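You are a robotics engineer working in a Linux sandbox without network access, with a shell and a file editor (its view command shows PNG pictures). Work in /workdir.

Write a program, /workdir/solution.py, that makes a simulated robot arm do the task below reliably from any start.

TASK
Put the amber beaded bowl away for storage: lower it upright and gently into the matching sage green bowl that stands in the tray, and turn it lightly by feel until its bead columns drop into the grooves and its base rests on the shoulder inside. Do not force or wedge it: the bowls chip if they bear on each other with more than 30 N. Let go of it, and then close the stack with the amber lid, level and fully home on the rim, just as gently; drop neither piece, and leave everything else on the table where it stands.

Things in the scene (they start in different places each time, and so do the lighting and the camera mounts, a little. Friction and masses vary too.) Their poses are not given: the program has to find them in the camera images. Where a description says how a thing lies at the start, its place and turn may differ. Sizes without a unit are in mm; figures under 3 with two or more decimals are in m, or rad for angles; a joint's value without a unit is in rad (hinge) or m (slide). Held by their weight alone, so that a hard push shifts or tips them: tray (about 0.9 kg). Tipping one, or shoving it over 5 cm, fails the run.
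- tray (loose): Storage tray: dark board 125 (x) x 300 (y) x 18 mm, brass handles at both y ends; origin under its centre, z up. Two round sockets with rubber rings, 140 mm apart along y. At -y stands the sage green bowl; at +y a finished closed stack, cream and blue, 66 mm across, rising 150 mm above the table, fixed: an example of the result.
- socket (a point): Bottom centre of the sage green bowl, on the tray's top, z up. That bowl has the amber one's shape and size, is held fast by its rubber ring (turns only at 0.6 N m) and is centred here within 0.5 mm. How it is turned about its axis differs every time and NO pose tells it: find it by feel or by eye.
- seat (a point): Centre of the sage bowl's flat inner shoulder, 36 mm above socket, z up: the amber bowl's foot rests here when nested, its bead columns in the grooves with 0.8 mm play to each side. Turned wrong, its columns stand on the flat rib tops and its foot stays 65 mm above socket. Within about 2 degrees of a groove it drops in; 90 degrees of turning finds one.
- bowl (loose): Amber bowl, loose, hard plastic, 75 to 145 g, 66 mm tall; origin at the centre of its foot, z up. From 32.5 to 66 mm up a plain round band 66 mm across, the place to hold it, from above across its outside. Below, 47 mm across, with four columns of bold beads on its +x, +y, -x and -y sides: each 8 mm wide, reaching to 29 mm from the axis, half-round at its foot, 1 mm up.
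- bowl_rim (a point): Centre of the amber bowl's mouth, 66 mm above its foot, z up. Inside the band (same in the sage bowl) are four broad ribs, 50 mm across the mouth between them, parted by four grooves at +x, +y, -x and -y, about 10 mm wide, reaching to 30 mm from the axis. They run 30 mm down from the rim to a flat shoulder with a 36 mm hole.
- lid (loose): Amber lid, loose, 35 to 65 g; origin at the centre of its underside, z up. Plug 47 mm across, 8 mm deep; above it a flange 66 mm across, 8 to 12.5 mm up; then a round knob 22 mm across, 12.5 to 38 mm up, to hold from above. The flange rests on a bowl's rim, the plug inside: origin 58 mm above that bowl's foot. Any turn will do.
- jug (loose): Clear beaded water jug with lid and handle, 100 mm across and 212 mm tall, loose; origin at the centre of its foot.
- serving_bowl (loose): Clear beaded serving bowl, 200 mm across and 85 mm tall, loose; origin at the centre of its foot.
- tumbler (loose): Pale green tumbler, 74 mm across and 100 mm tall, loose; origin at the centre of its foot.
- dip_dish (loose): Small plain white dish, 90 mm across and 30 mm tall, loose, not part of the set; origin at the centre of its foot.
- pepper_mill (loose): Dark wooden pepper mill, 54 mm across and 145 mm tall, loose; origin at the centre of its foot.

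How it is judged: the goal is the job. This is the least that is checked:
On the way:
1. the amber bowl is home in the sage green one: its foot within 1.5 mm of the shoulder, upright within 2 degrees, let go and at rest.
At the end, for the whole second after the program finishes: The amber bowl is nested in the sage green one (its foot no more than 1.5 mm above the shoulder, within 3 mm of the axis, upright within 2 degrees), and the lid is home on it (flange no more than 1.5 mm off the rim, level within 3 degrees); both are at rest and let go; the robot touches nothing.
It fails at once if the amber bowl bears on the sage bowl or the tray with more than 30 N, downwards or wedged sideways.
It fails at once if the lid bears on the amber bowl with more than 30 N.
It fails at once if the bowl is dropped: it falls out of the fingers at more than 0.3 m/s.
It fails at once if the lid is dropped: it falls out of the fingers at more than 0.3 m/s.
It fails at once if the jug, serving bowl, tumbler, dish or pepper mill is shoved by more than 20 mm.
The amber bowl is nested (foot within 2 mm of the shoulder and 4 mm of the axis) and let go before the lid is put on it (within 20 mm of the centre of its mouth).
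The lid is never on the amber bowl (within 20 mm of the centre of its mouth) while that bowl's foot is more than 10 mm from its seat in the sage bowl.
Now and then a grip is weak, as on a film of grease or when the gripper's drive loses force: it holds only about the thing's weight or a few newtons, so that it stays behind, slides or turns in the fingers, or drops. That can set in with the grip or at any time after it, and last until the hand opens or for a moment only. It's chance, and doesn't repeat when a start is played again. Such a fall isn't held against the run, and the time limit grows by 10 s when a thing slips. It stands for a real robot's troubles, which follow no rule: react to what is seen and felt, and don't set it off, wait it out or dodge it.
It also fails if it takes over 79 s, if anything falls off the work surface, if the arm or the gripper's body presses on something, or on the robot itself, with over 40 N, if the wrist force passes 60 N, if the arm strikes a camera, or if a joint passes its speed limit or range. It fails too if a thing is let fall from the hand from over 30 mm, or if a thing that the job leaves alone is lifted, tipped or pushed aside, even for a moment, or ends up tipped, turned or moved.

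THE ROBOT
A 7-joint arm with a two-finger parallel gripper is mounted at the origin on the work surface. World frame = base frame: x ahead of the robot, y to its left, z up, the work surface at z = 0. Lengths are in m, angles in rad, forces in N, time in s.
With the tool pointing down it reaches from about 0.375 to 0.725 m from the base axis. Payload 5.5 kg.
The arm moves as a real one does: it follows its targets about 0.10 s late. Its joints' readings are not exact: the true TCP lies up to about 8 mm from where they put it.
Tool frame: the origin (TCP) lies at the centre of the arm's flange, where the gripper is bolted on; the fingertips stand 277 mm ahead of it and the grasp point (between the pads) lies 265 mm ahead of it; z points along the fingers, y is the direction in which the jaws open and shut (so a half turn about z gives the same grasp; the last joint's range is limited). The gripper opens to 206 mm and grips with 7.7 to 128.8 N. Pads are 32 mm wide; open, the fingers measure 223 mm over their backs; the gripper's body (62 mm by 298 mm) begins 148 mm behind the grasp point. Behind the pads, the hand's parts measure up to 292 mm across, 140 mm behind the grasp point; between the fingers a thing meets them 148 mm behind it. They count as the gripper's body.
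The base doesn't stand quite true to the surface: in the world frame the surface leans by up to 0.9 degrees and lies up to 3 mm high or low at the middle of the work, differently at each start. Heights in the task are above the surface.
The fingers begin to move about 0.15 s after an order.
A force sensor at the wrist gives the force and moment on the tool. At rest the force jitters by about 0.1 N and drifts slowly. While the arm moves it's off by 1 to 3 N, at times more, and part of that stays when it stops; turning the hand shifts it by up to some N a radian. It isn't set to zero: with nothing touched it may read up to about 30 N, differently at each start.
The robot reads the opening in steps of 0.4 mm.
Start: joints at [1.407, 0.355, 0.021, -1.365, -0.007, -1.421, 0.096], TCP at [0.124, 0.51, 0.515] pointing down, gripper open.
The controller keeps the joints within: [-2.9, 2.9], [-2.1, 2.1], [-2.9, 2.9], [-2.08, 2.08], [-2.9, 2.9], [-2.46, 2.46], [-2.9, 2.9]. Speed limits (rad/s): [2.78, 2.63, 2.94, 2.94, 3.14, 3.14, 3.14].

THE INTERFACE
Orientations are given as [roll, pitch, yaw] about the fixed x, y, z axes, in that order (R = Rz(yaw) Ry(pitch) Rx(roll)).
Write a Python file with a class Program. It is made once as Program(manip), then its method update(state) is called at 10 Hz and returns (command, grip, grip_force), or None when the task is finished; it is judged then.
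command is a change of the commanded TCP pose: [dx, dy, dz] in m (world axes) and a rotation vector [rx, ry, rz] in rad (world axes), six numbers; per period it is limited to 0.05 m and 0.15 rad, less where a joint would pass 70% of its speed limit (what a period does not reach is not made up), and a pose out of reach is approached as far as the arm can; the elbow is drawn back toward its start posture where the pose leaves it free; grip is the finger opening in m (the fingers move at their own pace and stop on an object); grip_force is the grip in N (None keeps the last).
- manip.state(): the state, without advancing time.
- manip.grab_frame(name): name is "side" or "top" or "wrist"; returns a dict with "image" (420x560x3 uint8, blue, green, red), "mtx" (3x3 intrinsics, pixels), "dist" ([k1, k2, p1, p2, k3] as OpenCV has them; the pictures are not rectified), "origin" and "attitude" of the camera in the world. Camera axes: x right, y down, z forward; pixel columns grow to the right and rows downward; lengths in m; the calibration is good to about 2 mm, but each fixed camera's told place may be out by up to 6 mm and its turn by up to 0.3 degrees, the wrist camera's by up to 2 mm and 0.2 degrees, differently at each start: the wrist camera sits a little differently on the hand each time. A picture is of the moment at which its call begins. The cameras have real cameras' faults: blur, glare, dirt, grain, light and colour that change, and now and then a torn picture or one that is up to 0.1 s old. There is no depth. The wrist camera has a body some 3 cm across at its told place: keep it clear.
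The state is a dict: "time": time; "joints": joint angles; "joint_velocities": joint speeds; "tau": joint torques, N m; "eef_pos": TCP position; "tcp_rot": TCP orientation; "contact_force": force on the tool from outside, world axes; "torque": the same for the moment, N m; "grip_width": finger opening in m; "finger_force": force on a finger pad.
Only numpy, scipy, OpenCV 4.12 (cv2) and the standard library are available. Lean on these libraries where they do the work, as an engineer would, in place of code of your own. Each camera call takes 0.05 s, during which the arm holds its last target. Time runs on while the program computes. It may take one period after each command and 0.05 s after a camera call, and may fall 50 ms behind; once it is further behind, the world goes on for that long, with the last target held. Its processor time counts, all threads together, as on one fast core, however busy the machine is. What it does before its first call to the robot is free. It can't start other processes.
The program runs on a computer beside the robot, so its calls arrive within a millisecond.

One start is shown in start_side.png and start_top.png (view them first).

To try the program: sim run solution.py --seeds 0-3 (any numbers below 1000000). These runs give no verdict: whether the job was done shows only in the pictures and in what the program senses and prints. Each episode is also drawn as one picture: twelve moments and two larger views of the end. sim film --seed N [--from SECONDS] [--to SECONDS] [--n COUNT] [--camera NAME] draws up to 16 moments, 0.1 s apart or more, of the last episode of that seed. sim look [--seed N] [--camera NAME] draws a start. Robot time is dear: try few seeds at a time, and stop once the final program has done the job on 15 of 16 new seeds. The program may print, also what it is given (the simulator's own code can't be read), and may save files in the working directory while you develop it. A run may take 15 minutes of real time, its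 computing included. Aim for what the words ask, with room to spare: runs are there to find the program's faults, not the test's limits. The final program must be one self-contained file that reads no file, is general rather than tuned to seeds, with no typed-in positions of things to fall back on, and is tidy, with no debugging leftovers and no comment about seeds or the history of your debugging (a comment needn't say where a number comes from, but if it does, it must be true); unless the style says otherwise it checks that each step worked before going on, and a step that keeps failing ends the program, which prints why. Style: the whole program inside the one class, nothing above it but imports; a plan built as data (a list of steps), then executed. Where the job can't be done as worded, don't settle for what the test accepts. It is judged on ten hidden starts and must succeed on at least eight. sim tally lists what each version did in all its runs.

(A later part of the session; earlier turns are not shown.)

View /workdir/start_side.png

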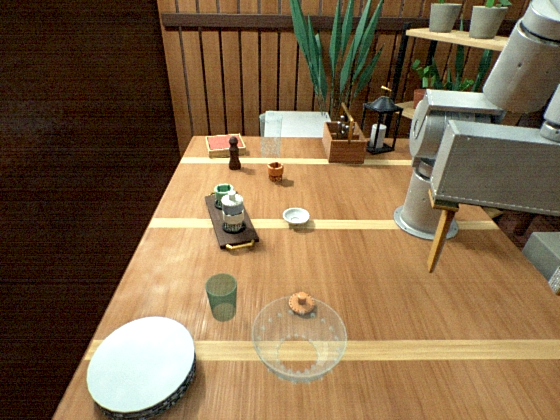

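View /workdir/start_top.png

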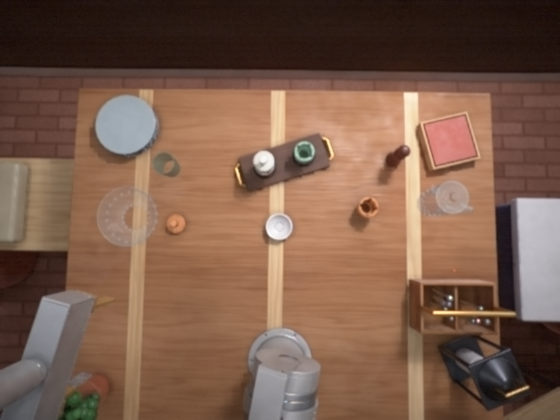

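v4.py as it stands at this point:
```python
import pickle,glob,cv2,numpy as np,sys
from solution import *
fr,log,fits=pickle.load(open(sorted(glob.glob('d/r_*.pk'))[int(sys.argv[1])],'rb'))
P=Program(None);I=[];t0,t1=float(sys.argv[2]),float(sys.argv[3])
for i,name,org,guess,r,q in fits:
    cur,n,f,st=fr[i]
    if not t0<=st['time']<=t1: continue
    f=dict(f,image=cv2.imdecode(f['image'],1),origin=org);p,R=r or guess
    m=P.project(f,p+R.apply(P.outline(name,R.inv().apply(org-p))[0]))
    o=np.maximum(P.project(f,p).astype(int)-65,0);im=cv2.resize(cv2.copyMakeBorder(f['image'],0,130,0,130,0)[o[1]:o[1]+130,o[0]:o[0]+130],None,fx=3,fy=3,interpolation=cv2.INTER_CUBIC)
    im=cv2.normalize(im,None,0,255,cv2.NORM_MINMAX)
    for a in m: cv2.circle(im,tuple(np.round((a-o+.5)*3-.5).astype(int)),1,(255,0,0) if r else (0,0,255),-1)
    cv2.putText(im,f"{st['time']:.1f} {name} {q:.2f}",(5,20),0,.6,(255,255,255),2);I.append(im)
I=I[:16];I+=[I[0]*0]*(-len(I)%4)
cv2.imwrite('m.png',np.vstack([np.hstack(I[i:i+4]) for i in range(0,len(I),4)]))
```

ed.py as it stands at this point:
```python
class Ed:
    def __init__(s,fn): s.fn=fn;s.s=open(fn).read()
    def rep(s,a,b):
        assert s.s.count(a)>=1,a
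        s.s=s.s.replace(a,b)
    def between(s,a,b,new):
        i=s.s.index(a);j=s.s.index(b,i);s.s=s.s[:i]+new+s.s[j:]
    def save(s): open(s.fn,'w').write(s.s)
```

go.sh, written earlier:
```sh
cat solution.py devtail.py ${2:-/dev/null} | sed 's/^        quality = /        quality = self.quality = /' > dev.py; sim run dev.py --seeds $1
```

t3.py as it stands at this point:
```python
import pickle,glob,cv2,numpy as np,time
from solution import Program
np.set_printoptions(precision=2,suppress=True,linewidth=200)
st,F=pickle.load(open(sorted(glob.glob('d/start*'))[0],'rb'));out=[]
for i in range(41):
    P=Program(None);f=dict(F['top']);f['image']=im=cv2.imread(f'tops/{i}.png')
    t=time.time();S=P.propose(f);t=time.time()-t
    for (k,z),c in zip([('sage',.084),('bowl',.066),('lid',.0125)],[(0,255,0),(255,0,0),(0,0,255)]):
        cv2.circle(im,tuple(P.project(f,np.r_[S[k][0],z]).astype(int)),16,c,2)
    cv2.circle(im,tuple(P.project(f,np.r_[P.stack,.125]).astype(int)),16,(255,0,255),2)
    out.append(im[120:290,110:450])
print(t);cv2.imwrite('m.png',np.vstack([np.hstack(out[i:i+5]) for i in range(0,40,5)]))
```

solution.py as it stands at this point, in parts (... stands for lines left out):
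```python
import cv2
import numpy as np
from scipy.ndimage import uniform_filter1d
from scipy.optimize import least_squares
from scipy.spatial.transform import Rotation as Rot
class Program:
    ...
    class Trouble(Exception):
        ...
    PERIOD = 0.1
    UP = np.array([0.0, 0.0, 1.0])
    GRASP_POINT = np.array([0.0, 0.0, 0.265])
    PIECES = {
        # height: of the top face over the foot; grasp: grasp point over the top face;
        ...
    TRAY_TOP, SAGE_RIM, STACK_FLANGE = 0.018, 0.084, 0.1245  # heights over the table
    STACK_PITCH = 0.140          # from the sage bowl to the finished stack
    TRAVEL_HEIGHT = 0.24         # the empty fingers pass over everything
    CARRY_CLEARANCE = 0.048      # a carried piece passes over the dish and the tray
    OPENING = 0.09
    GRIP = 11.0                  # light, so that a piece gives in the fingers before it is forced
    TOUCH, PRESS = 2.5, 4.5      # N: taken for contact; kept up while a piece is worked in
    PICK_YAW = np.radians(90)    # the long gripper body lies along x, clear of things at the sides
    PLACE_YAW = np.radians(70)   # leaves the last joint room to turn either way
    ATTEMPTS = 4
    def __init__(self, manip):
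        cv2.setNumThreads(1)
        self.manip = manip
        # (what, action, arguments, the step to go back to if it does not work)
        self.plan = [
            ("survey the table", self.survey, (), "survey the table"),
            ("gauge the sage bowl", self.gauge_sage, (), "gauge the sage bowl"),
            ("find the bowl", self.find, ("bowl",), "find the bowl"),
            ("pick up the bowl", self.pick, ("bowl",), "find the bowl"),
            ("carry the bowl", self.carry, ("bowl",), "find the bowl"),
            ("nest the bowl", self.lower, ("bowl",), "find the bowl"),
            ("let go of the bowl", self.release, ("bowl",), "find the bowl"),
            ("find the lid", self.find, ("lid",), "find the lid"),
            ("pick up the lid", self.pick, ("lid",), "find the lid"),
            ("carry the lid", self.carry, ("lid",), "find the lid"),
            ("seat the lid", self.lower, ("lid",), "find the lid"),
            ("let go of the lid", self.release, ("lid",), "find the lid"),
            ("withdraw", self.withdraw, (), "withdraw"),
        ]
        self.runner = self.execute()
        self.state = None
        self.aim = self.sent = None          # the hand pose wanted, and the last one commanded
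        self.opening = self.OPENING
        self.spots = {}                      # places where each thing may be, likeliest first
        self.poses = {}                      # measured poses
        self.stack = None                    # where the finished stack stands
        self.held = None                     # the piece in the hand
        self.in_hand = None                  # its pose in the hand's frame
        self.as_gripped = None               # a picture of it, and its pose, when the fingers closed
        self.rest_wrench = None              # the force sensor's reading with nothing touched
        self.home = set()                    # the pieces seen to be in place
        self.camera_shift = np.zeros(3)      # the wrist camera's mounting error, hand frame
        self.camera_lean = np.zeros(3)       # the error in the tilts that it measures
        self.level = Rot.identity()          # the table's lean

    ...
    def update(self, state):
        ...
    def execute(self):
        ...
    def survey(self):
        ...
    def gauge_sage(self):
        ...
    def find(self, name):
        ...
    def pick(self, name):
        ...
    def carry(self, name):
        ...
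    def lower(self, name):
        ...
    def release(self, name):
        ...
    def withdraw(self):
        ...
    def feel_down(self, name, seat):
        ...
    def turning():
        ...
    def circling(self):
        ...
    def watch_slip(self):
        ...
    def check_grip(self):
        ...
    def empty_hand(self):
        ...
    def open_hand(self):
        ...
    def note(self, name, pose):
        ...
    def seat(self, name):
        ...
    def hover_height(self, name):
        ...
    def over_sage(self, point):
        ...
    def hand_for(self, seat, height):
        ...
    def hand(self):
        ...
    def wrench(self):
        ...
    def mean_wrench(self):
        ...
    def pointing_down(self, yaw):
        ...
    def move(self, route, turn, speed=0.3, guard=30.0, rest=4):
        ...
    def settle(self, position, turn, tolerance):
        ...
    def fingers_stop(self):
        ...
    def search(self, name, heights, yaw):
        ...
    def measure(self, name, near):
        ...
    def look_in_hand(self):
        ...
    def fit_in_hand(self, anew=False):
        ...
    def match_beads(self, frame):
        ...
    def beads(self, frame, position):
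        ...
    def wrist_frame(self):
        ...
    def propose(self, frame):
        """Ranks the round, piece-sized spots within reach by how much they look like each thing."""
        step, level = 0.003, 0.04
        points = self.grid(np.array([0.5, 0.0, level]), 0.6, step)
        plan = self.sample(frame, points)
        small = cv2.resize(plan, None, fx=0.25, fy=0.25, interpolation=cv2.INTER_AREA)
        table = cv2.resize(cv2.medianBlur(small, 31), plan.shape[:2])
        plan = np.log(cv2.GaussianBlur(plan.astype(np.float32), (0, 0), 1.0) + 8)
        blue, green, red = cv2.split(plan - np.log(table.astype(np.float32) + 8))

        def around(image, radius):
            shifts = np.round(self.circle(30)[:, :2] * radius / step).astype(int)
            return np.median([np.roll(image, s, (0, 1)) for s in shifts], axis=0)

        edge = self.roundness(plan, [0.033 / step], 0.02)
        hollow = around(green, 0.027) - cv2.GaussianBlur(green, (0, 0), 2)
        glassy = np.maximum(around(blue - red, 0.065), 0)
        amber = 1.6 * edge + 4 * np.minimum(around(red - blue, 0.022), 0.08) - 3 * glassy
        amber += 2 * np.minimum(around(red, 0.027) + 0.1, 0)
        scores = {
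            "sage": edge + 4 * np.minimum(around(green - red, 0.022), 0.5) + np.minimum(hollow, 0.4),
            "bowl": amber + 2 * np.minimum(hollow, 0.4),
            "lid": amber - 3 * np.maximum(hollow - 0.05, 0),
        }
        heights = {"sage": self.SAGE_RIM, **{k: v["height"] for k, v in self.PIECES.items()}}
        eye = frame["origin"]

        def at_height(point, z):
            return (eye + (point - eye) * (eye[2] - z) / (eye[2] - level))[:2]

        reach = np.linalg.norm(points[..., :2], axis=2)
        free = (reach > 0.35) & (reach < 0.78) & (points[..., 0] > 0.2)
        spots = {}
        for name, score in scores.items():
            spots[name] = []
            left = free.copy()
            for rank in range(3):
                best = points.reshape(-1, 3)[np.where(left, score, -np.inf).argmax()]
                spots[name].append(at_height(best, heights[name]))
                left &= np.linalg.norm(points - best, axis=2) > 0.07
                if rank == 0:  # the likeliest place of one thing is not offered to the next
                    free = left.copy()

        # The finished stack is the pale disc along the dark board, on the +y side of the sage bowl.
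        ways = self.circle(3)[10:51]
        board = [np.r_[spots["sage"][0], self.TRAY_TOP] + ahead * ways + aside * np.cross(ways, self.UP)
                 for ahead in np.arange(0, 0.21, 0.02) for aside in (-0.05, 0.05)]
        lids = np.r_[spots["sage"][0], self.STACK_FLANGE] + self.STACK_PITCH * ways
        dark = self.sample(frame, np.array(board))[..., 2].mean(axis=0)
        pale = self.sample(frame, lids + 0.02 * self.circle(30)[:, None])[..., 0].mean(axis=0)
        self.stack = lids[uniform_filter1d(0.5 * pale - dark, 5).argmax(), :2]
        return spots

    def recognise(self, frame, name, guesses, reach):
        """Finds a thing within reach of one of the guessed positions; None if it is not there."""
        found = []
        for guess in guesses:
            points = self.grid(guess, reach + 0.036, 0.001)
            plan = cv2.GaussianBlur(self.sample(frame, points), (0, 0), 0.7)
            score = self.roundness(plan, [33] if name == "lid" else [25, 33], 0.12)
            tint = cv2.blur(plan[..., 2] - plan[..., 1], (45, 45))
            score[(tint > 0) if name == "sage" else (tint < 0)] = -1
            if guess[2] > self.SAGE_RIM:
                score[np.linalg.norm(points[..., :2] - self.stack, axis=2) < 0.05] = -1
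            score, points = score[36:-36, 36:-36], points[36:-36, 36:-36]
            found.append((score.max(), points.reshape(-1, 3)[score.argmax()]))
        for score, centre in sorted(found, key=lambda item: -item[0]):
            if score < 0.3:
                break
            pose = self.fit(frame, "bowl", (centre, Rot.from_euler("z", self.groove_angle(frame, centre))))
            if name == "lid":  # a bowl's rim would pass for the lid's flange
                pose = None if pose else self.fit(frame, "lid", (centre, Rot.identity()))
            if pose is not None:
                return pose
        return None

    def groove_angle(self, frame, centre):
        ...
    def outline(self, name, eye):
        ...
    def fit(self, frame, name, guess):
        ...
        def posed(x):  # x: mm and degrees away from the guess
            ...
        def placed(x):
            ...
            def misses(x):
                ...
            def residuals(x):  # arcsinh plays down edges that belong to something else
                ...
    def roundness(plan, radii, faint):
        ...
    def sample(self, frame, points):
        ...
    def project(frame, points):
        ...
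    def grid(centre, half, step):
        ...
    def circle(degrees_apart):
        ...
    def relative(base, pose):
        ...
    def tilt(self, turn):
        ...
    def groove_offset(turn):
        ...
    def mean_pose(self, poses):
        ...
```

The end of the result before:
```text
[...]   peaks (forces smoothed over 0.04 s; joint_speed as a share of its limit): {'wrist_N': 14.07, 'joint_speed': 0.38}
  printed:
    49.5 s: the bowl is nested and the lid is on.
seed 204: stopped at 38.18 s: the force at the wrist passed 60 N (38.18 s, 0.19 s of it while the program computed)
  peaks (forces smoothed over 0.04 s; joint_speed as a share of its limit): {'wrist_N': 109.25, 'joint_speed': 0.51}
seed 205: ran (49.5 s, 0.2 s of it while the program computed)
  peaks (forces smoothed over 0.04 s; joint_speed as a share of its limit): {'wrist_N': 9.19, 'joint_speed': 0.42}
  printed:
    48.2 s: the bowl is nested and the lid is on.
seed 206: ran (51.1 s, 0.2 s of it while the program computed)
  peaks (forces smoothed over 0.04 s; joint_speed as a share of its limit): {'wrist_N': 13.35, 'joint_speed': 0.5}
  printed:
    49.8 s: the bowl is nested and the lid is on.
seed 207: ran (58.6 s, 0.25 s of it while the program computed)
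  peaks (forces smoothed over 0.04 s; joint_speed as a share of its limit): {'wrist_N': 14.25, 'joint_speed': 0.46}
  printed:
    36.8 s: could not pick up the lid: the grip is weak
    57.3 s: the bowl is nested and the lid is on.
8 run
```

```bash
cd /workdir; sim film --seed 204 --from 35.9 --to 38.2 --n 12 --camera wrist;  sim film --seed 204 --from 36.7 --to 38.2 --n 4 --camera side; sim film --seed 204 --from 0 --to 38.2 --n 2 --camera top
```

View /workdir/pics/part_4_204.png

View /workdir/pics/part_5_204.png

View /workdir/pics/part_6_204.png

```text
picture: /workdir/pics/part_4_204.png
picture: /workdir/pics/part_5_204.png
picture: /workdir/pics/part_6_204.png
```

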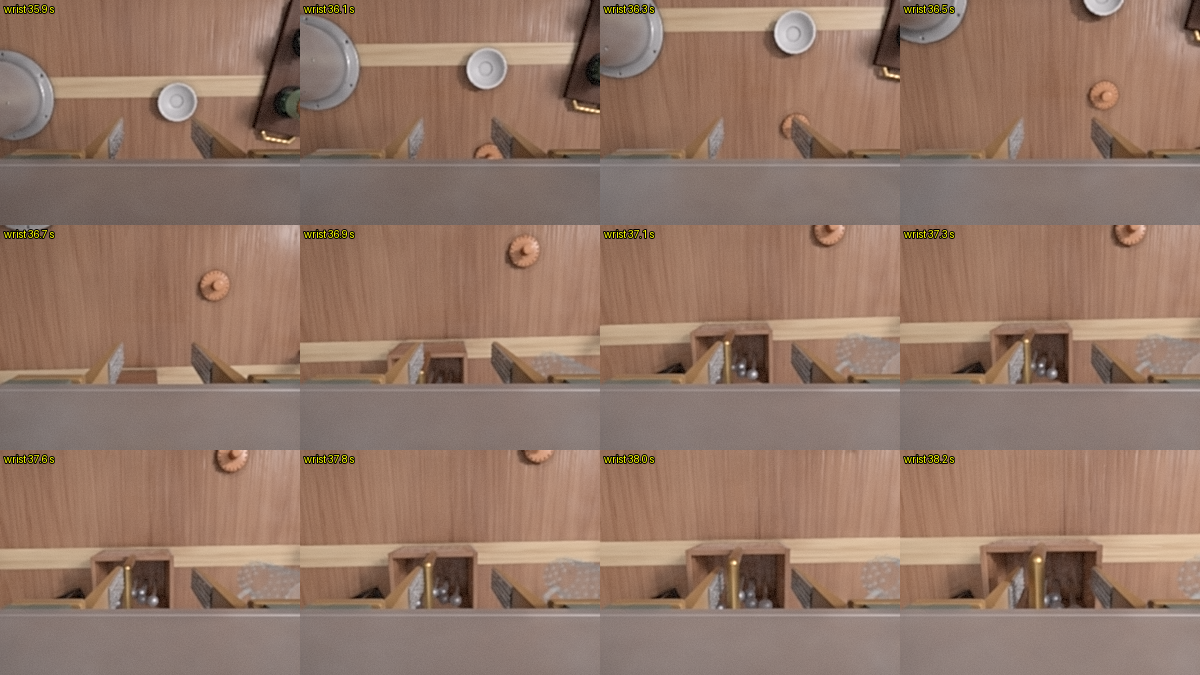

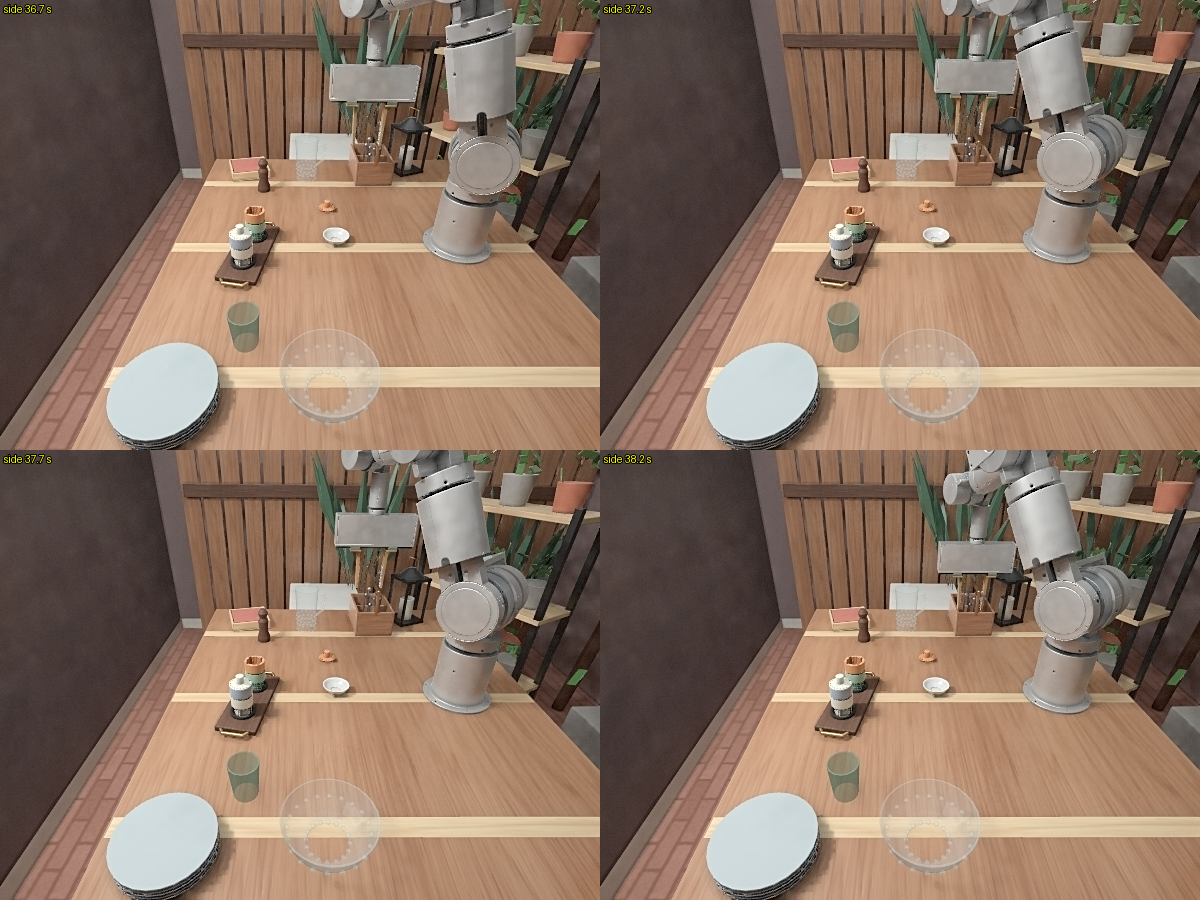

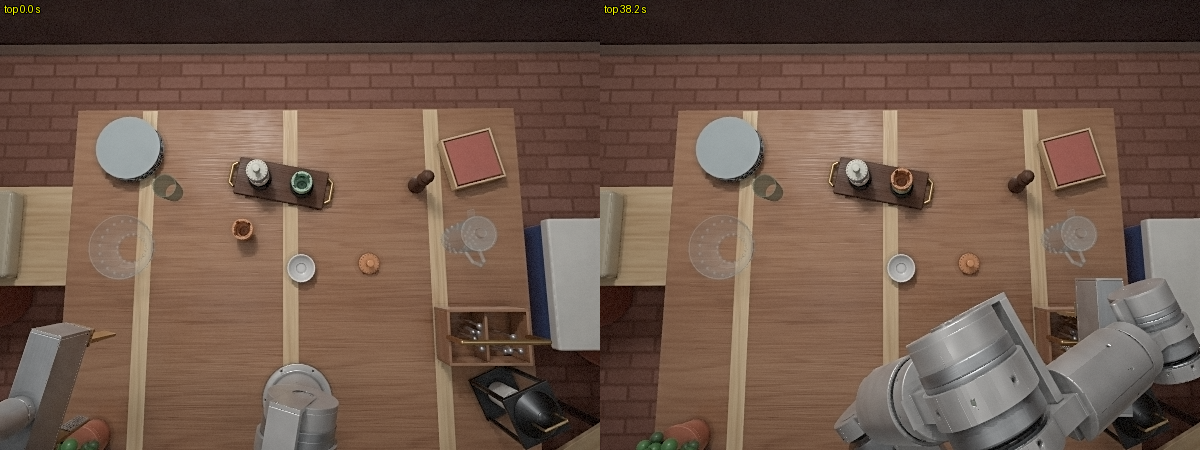

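```bash
cd /workdir; cat > inj4.py <<'E'
Dev=Program
class Program(Dev):
    def find(s,name):
        if name=='bowl':
            s.poses['bowl']=s.poses['sage'];s.home.add('bowl');s.P(s.spots);return
        try: yield from s.search(name,[s.poses['sage'][0][2]-.084+.0125],s.PICK_YAW)
        except s.Trouble: pass
        s.plan=[]
E
sh go.sh 204 inj4.py;  cat $(ls d/r_*.txt | tail -1); python3 v4.py -1 7.3 33; sim film --seed 204 --from 7 --to 14 --n 8 --camera wrist
```

View /workdir/m.png

```text
seed 204: ran (15.5 s, 0.2 s of it while the program computed)
  peaks (forces smoothed over 0.04 s; joint_speed as a share of its limit): {'wrist_N': 4.31, 'joint_speed': 0.51}
  printed:
    14.2 s: the bowl is nested and the lid is on.
    /workdir/d/r_1799220147459378235
seed 204 drawn, picture: /workdir/pics/film_35_204.png
1 run
0.0 == survey the table
0.5   w 205.7 ff 0.0 q7 0.1
0.5 == gauge the sage bowl
3.0     fit bowl [670.65 -12.51  81.71] [36.15  0.01  0.51] 0.97
4.3     fit bowl [671.55 -12.98  79.09] [36.4   0.15  0.3 ] 0.8
4.5     fit bowl [671.14 -13.05  81.77] [36.2  -0.02  0.23] 0.86
4.6     fit bowl [671.16 -13.01  81.91] [36.15  0.    0.23] 0.88
6.8     fit bowl [669.97 -10.62  82.15] [36.19  0.31  0.52] 0.96
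7.0     fit bowl [669.96 -10.56  82.07] [36.19  0.39  0.55] 0.97
7.2   w 90.0 ff 0.0 q7 -0.5
7.2   shift [-1.52 -1.47  0.  ] lean [ 0.12 -0.34  0.  ] level [ 0.6  -0.01  0.  ] stack [0.71 0.12]
7.2 == find the bowl
7.2 {'sage': [array([ 0.68, -0.02]), array([0.71, 0.12]), array([ 0.4 , -0.02])], 'bowl': [array([ 0.41, -0.23]), array([0.53, 0.16]), array([ 0.66, -0.39])], 'lid': [array([0.6 , 0.43]), array([0.48, 0.54]), array([ 0.25, -0.45])]}
7.2   w 90.0 ff 0.0 q7 -0.5
7.2 == find the lid
9.2     fit bowl NONE 0.17 [640.94 409.78  10.48]
9.2     fit lid NONE 0.5 [640.94 409.78  10.48]
9.4     fit bowl NONE 0.23 [639.94 412.78  10.48]
9.4     fit lid NONE 0.53 [639.94 412.78  10.48]
14.2     fit bowl NONE 0.44 [ 223.31 -489.35   10.48]
14.2     fit lid [ 223.72 -493.04   -5.78] [ 0.04 -3.79  1.21] 0.64
14.2   w 90.0 ff 0.0 q7 -2.67
picture: /workdir/pics/part_7_204.png
```

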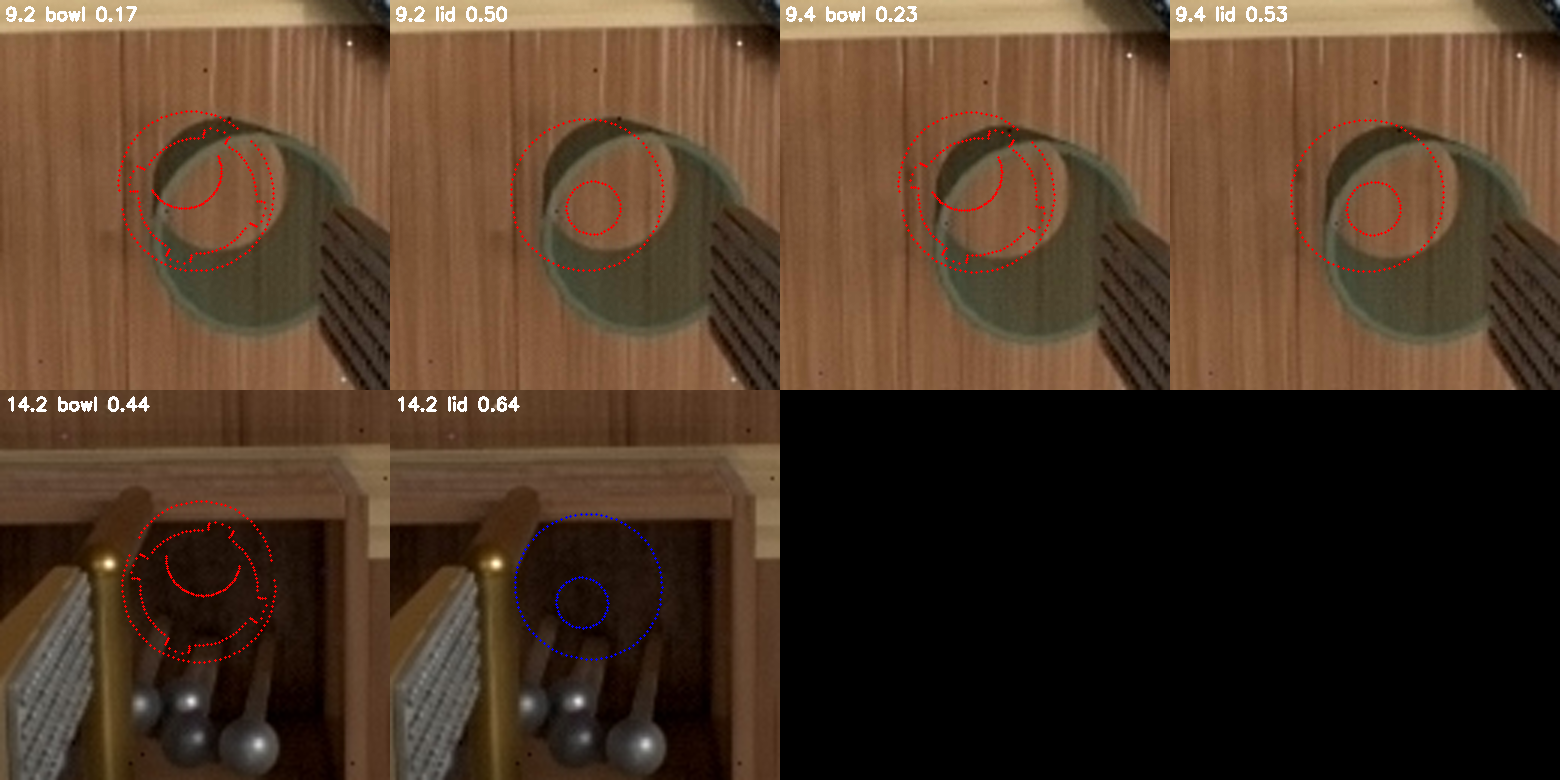

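```bash
cd /workdir; for s in $(seq 41 100); do f=$(sim look --seed $s --camera top | awk '{print $2}'); cp $f tops/$s.png; done
cat > v8.py <<'E'
import pickle,glob,cv2,numpy as np,sys
np.set_printoptions(precision=2,suppress=True,linewidth=200)
class M:
    def state(s):return s.st
    def grab_frame(s,n):return s.f
s=open('solution.py').read().replace("        for score, centre in sorted(found","        self.sc=max(f[0] for f in found)\n        for score, centre in sorted(found").replace("        spots = {}\n        for name, score","        self.d=dict(edge=edge,hollow=hollow,warm=around(red - blue, 0.022),glassy=glassy,red=around(red,.027),pts=points,**scores)\n        spots = {}\n        for name, score")
g={};exec(s,g);m=M();P=g['Program'](m);P.stack=np.zeros(2);S={}
for fn in sorted(glob.glob('d/r_*.pk')):
  fr,log,fits=pickle.load(open(fn,'rb'));seen=set()
  for i,name,org,guess,r,q in fits:
    cur,n,f,st=fr[i]
    if r is None or name=='held lid' or ('nest' in cur and i%5):continue
    if 'gauge' in cur:name='sage'
    m.st=st;m.f=dict(f,image=cv2.imdecode(f['image'],1));F=P.wrist_frame();F['origin']=org
    P.recognise(F,name,[guess[0]],.01);S.setdefault((cur.split()[0],name,bool(st['eef_pos'][2]>.49)),[]).append(P.sc)
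for k,v in S.items():print(k,len(v),np.sort(v)[:5])
T=[f for c,n,f,st in fr if n=='top'];f=dict(T[0],image=np.median([cv2.imdecode(t['image'],1) for t in T],0).astype('uint8'));cv2.imwrite('tops/101.png',f['image'])
sp=P.propose(f)
for c in sp['bowl']+sp['lid']:
    near=np.linalg.norm(P.d['pts'][...,:2]-c,axis=2)<.025;j=np.where(near,P.d['bowl'],-9).argmax();j2=np.where(near,P.d['lid'],-9).argmax()
    print(c,{k:round(float(v.ravel()[j]),2) for k,v in P.d.items() if k!='pts'},'lidmax',P.d['lid'].ravel()[j2])
cv2.imwrite('m.png',cv2.resize(f['image'][130:290,160:400],None,fx=5,fy=5,interpolation=cv2.INTER_CUBIC))
E
python3 v8.py
```

View /workdir/m.png

```text
('gauge', 'sage', True) 14 [0.81 0.81 0.81 0.81 0.81]
('gauge', 'sage', False) 62 [0.69 0.7  0.71 0.71 0.72]
('find', 'bowl', True) 14 [0.75 0.75 0.76 0.77 0.78]
('find', 'bowl', False) 28 [0.62 0.62 0.65 0.66 0.67]
('pick', 'bowl', False) 56 [0.57 0.57 0.58 0.58 0.58]
('nest', 'bowl', False) 138 [0.6  0.61 0.61 0.61 0.61]
('let', 'bowl', False) 26 [0.71 0.71 0.72 0.72 0.73]
('find', 'lid', True) 16 [0.32 0.8  0.83 0.85 0.87]
('find', 'lid', False) 30 [0.75 0.77 0.77 0.77 0.79]
('let', 'lid', False) 24 [0.76 0.77 0.8  0.81 0.82]
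[ 0.41 -0.23] {'edge': 0.67, 'hollow': -0.02, 'warm': 0.16, 'glassy': 0.0, 'red': 0.11, 'sage': 0.37, 'bowl': 1.36, 'lid': 1.39} lidmax 1.5004935
[0.53 0.16] {'edge': 0.51, 'hollow': 0.21, 'warm': 0.03, 'glassy': 0.04, 'red': -0.0, 'sage': 0.59, 'bowl': 1.25, 'lid': 0.33} lidmax 0.45617038
[ 0.66 -0.39] {'edge': 0.49, 'hollow': 0.68, 'warm': 0.11, 'glassy': 0.0, 'red': -0.48, 'sage': 0.59, 'bowl': 1.15, 'lid': -1.54} lidmax -0.30097163
[0.6  0.43] {'edge': 0.37, 'hollow': 0.01, 'warm': 0.08, 'glassy': 0.04, 'red': -0.02, 'sage': 0.25, 'bowl': 0.81, 'lid': 0.79} lidmax 0.79316753
[0.48 0.54] {'edge': 0.52, 'hollow': 0.04, 'warm': 0.06, 'glassy': 0.11, 'red': 0.02, 'sage': 0.4, 'bowl': 0.8, 'lid': 0.72} lidmax 0.7226248
[ 0.25 -0.45] {'edge': 0.24, 'hollow': 0.15, 'warm': 0.08, 'glassy': 0.0, 'red': -0.09, 'sage': 0.29, 'bowl': 0.99, 'lid': 0.38} lidmax 0.6692357
```

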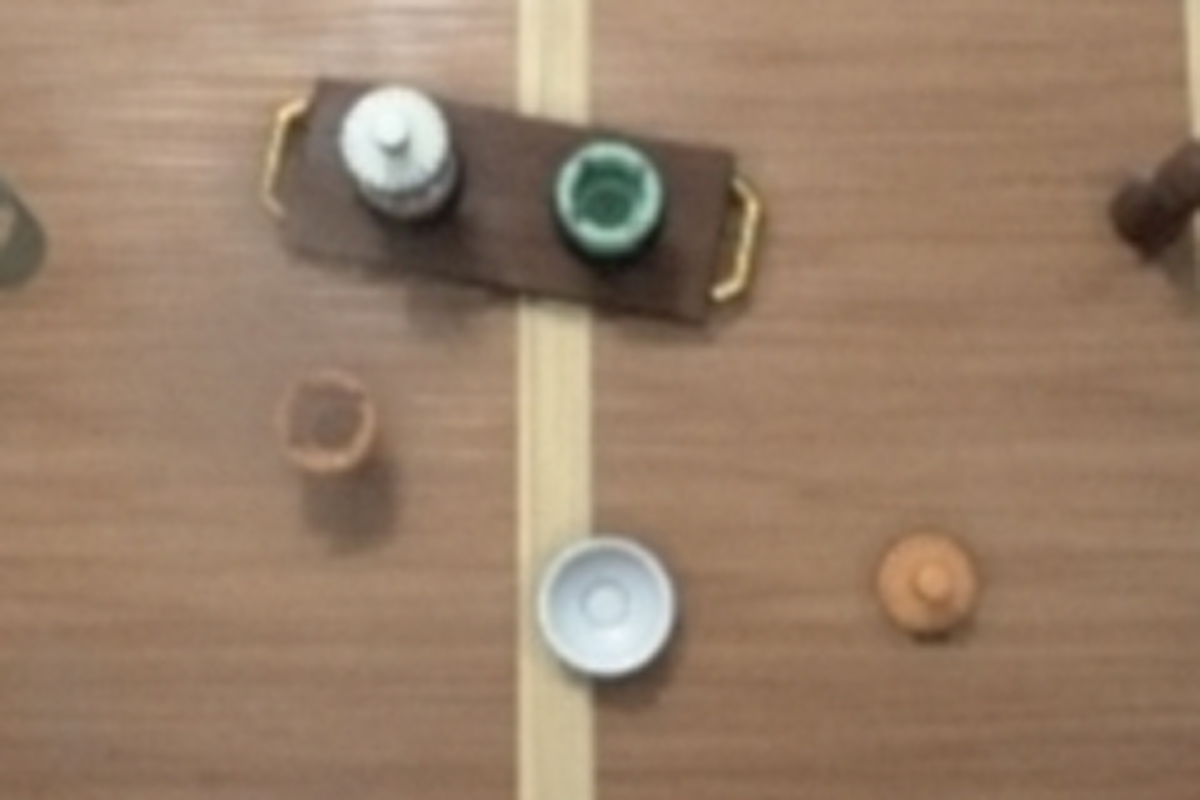

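```bash
cd /workdir; python3 - <<'E'
from ed import Ed
e=Ed('solution.py')
e.rep("if score < 0.3:","if score < 0.48:")
e.between("        spots = {}\n        for name, score","        # The finished stack",'''
        def peaks(score, allowed):
            for _ in range(3):
                index = np.unravel_index(np.where(allowed, score, -np.inf).argmax(), score.shape)
                yield score[index], points[index]
                allowed = allowed & (np.linalg.norm(points - points[index], axis=2) > 0.07)

        ranked = {"sage": list(peaks(scores["sage"], free))}
        free &= np.linalg.norm(points - ranked["sage"][0][1], axis=2) > 0.07
        bowls, lids = (list(peaks(scores[name], free)) for name in ("bowl", "lid"))
        # The two amber pieces look alike, so the best pair of separate places is tried first.
        bowl, lid = max(((b, l) for b in bowls for l in lids if np.linalg.norm(b[1] - l[1]) > 0.06),
                        key=lambda pair: pair[0][0] + pair[1][0])
        ranked.update(bowl=[bowl, *bowls, lid], lid=[lid, *lids, bowl])
        spots = {name: [at_height(point, heights[name]) for _, point in found] for name, found in ranked.items()}

''')
e.rep("        lids = np.r_[spots","        flanges = np.r_[spots");e.rep("frame, lids + 0.02","frame, flanges + 0.02");e.rep("self.stack = lids[","self.stack = flanges[")
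e.save()
e=Ed('t3.py')
e.rep("range(41)","range(102)")
e.rep("out.append(im[120:290,110:450])","out.append(cv2.resize(im[120:290,110:450],None,fx=.8,fy=.8,interpolation=cv2.INTER_AREA))")
e.between("print(t);","\n","out+=[out[0]*0]*3;print(t);cv2.imwrite('m.png',np.vstack([np.hstack(out[i:i+7]) for i in range(0,105,7)]))")
e.save()
E
python3 t3.py
```

View /workdir/m.png

```text
0.21806931495666504
```

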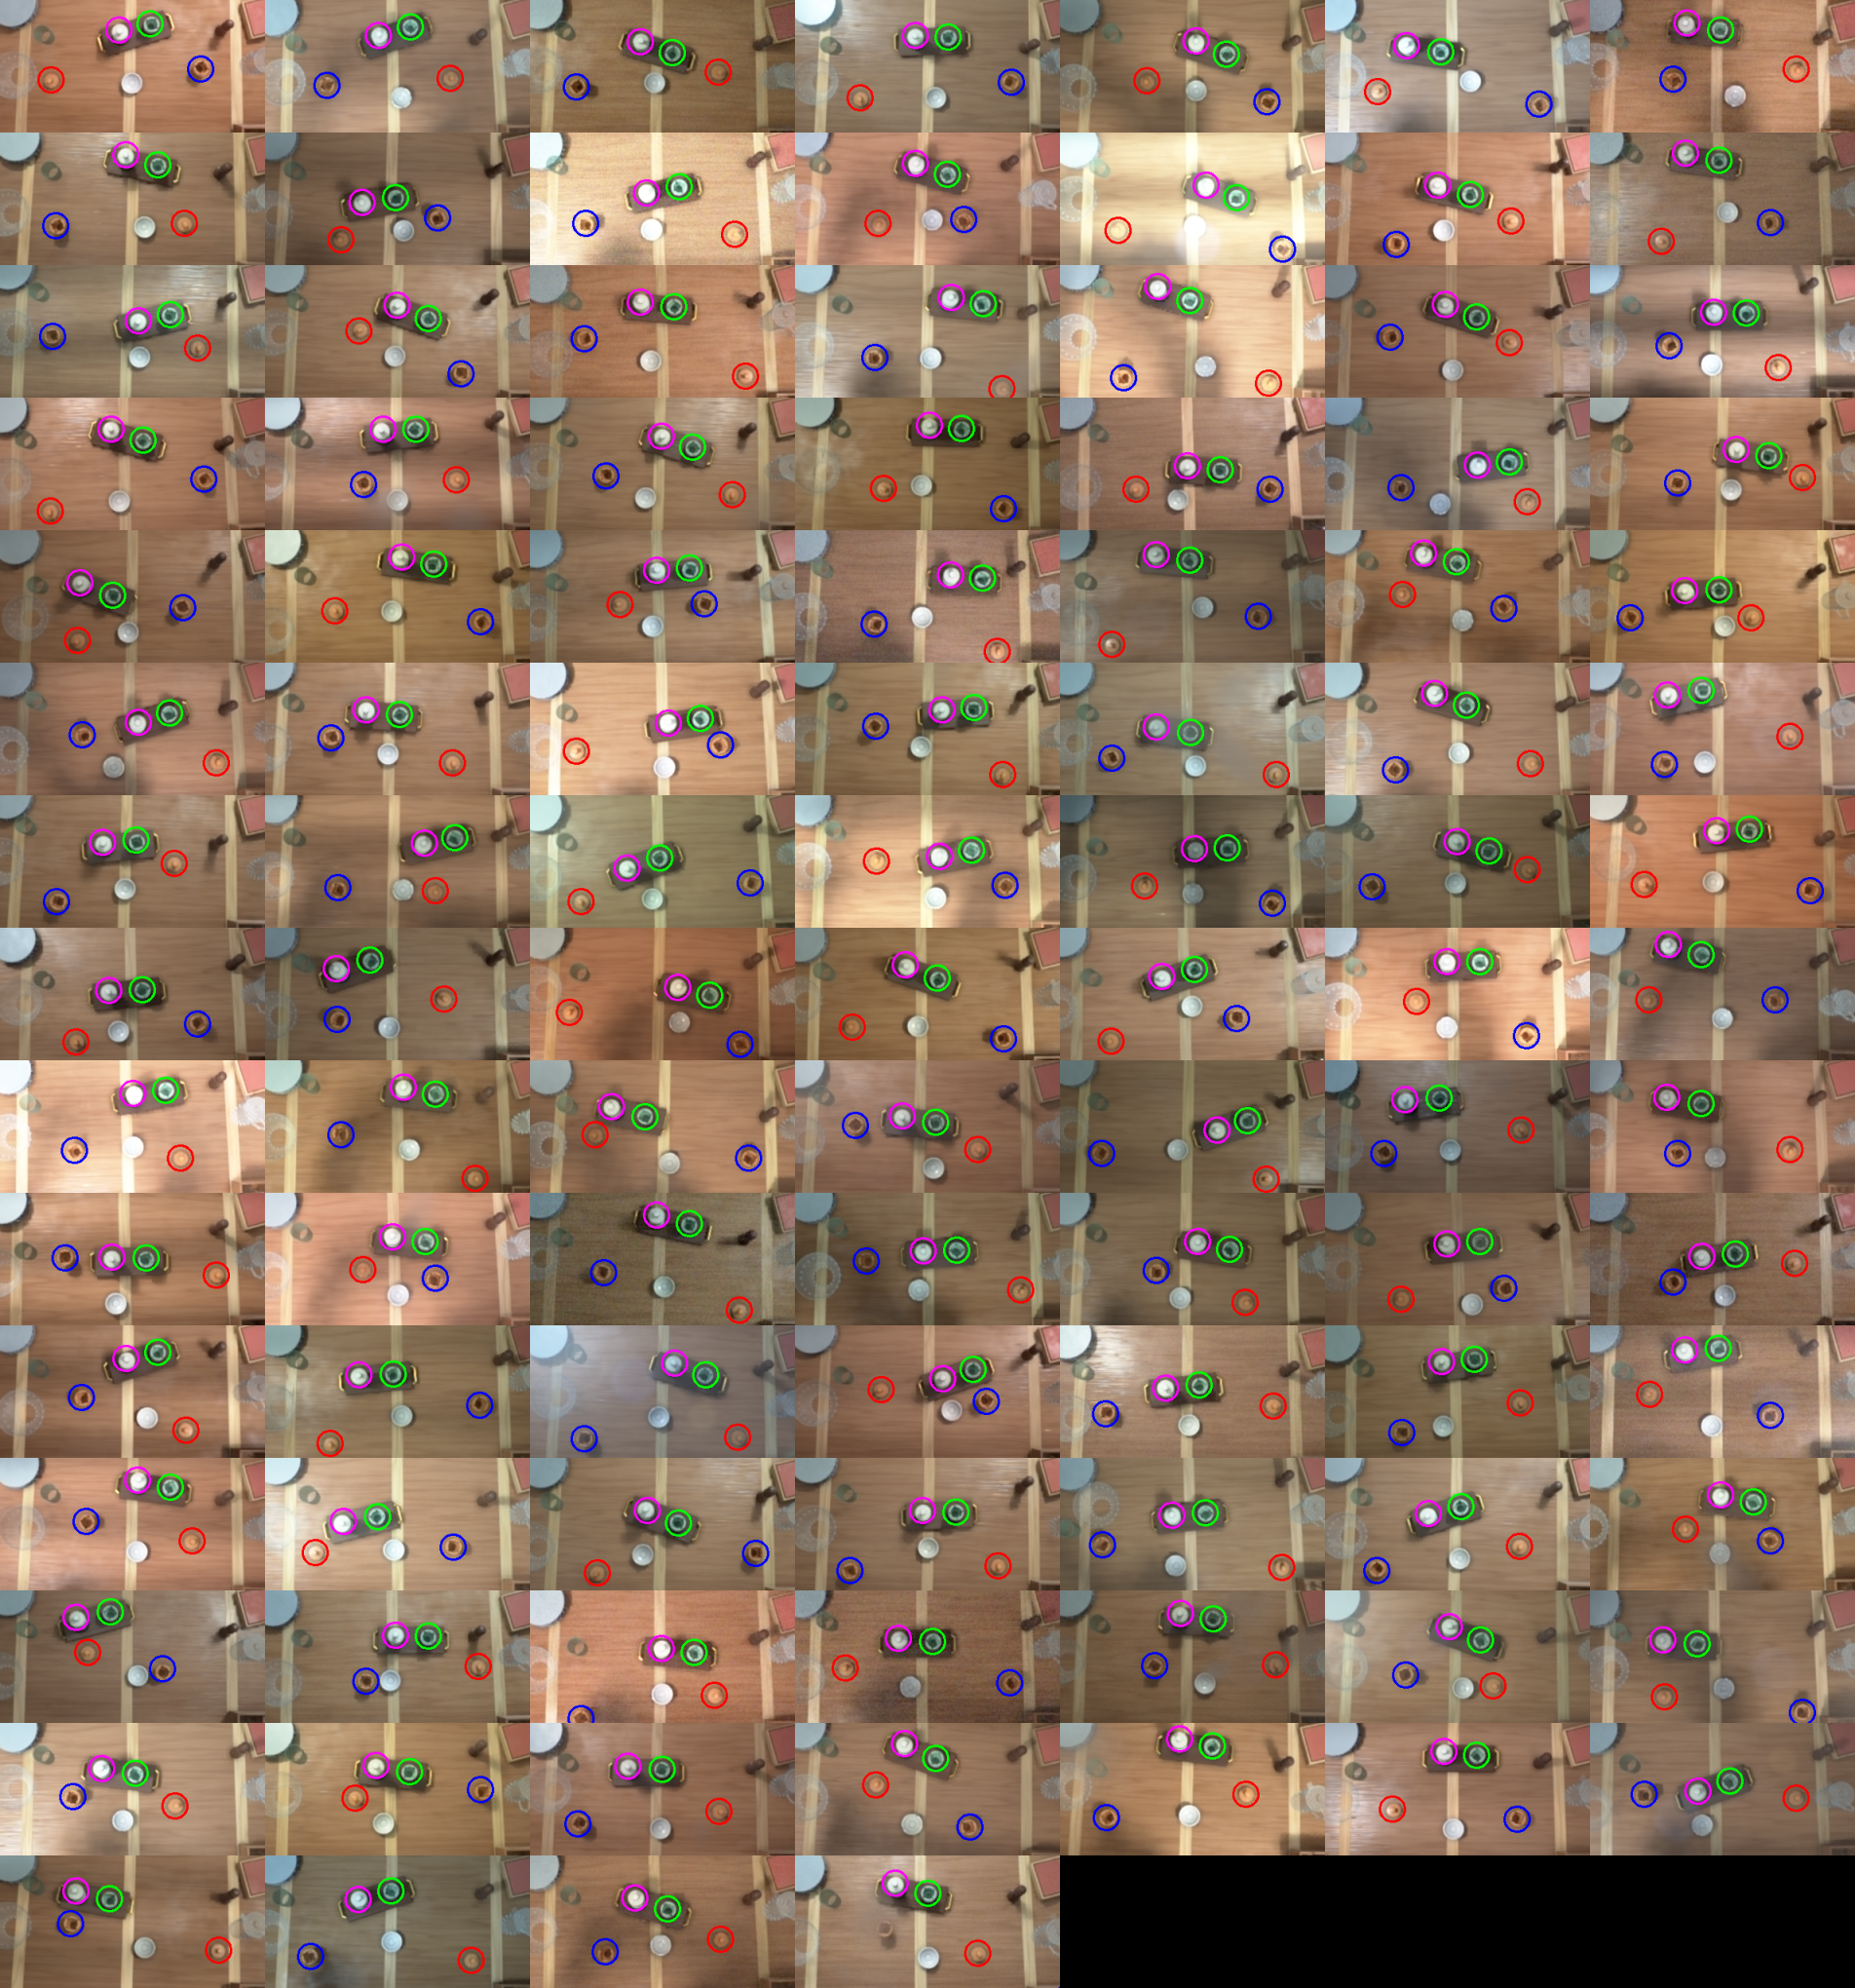

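```bash
cd /workdir; sed -i 's/            for _ in range(3):\n                index/X/' solution.py; python3 - <<'E'
from ed import Ed
e=Ed('solution.py')
e.rep("            for _ in range(3):\n                index","            for _ in range(4):\n                index")
e.save()
E
for s in 204 58 98; do sim run solution.py --seeds $s; done
```

```text
seed 204: ran (61.0 s, 0.2 s of it while the program computed)
  peaks (forces smoothed over 0.04 s; joint_speed as a share of its limit): {'wrist_N': 16.55, 'joint_speed': 0.38}
  printed:
    59.7 s: the bowl is nested and the lid is on.
seed 204 drawn, picture: /workdir/pics/film_36_204.png
1 run
seed 58: ran (50.31 s, 0.21 s of it while the program computed)
  peaks (forces smoothed over 0.04 s; joint_speed as a share of its limit): {'wrist_N': 11.61, 'joint_speed': 0.44}
  printed:
    49.0 s: the bowl is nested and the lid is on.
seed 58 drawn, picture: /workdir/pics/film_37_58.png
1 run
seed 98: ran (51.41 s, 0.21 s of it while the program computed)
  peaks (forces smoothed over 0.04 s; joint_speed as a share of its limit): {'wrist_N': 17.51, 'joint_speed': 0.38}
  printed:
    50.1 s: the bowl is nested and the lid is on.
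seed 98 drawn, picture: /workdir/pics/film_38_98.png
1 run
```

View /workdir/pics/film_36_204.png

```bash
cd /workdir; sim run solution.py --seeds 300-307 | grep -v drawn
```

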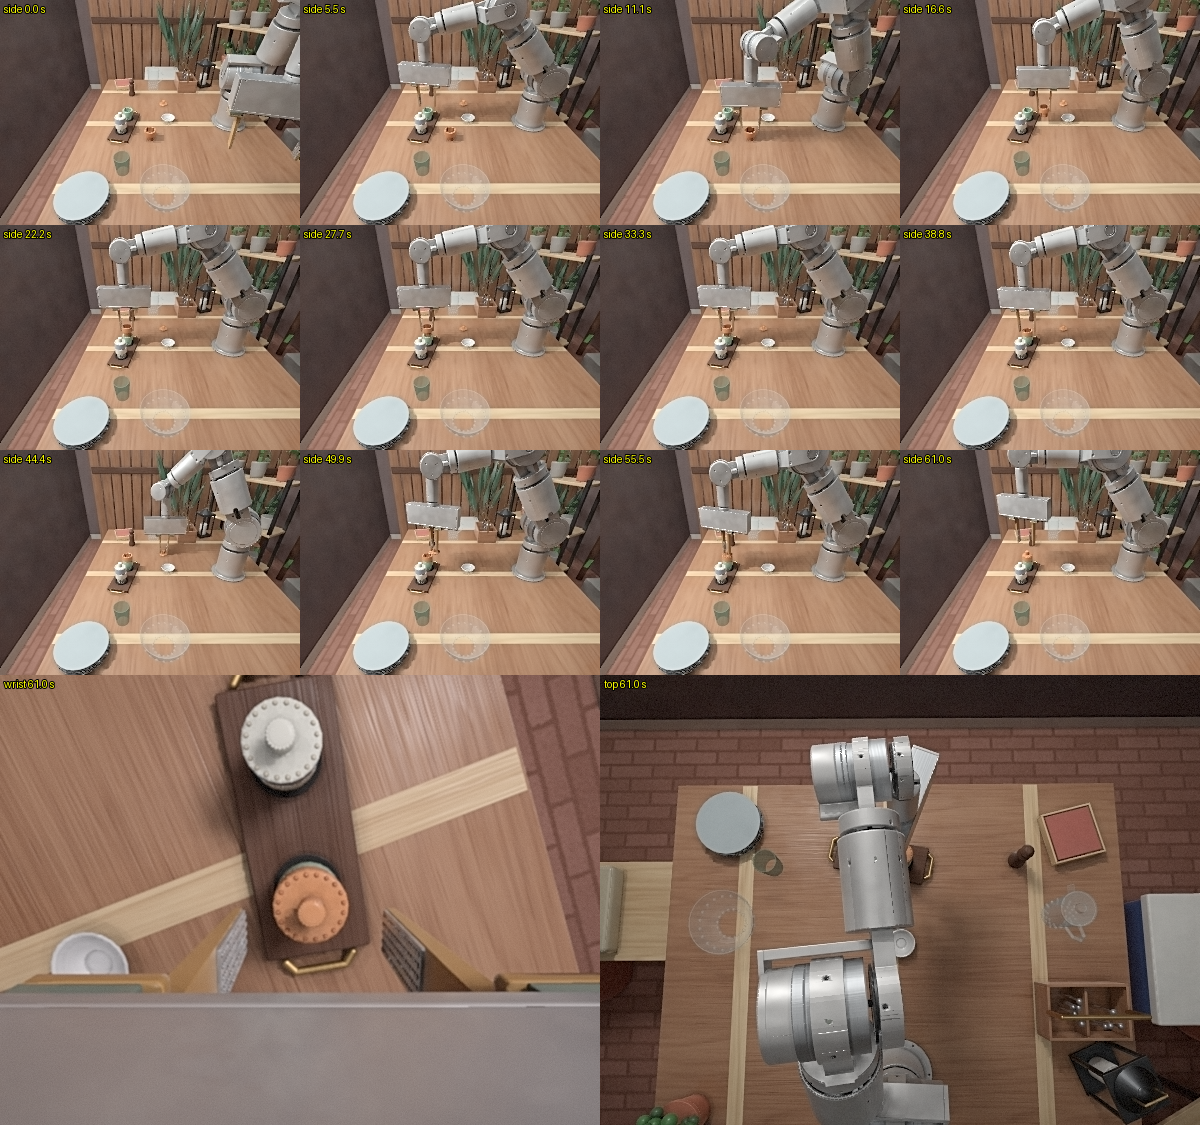

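```text
seed 300: ran (49.86 s, 0.21 s of it while the program computed)
  peaks (forces smoothed over 0.04 s; joint_speed as a share of its limit): {'wrist_N': 19.36, 'joint_speed': 0.48}
  printed:
    48.6 s: the bowl is nested and the lid is on.
seed 301: ran (52.11 s, 0.21 s of it while the program computed)
  peaks (forces smoothed over 0.04 s; joint_speed as a share of its limit): {'wrist_N': 18.52, 'joint_speed': 0.5}
  printed:
    50.8 s: the bowl is nested and the lid is on.
seed 302: ran (49.18 s, 0.18 s of it while the program computed)
  peaks (forces smoothed over 0.04 s; joint_speed as a share of its limit): {'wrist_N': 10.93, 'joint_speed': 0.39}
  printed:
    47.9 s: the bowl is nested and the lid is on.
seed 303: ran (51.89 s, 0.19 s of it while the program computed)
  peaks (forces smoothed over 0.04 s; joint_speed as a share of its limit): {'wrist_N': 5.43, 'joint_speed': 0.42}
  printed:
    50.6 s: the bowl is nested and the lid is on.
seed 304: ran (57.87 s, 0.27 s of it while the program computed)
  peaks (forces smoothed over 0.04 s; joint_speed as a share of its limit): {'wrist_N': 14.12, 'joint_speed': 0.44}
  printed:
    34.5 s: could not pick up the lid: the grip is weak
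    56.6 s: the bowl is nested and the lid is on.
seed 305: ran (49.94 s, 0.19 s of it while the program computed)
  peaks (forces smoothed over 0.04 s; joint_speed as a share of its limit): {'wrist_N': 13.82, 'joint_speed': 0.52}
  printed:
    48.6 s: the bowl is nested and the lid is on.
seed 306: ran (57.81 s, 0.26 s of it while the program computed)
  peaks (forces smoothed over 0.04 s; joint_speed as a share of its limit): {'wrist_N': 16.61, 'joint_speed': 0.52}
  printed:
    33.7 s: could not pick up the lid: the grip is weak
    56.5 s: the bowl is nested and the lid is on.
seed 307: ran (50.56 s, 0.21 s of it while the program computed)
  peaks (forces smoothed over 0.04 s; joint_speed as a share of its limit): {'wrist_N': 11.74, 'joint_speed': 0.48}
  printed:
    49.3 s: the bowl is nested and the lid is on.
8 run
```

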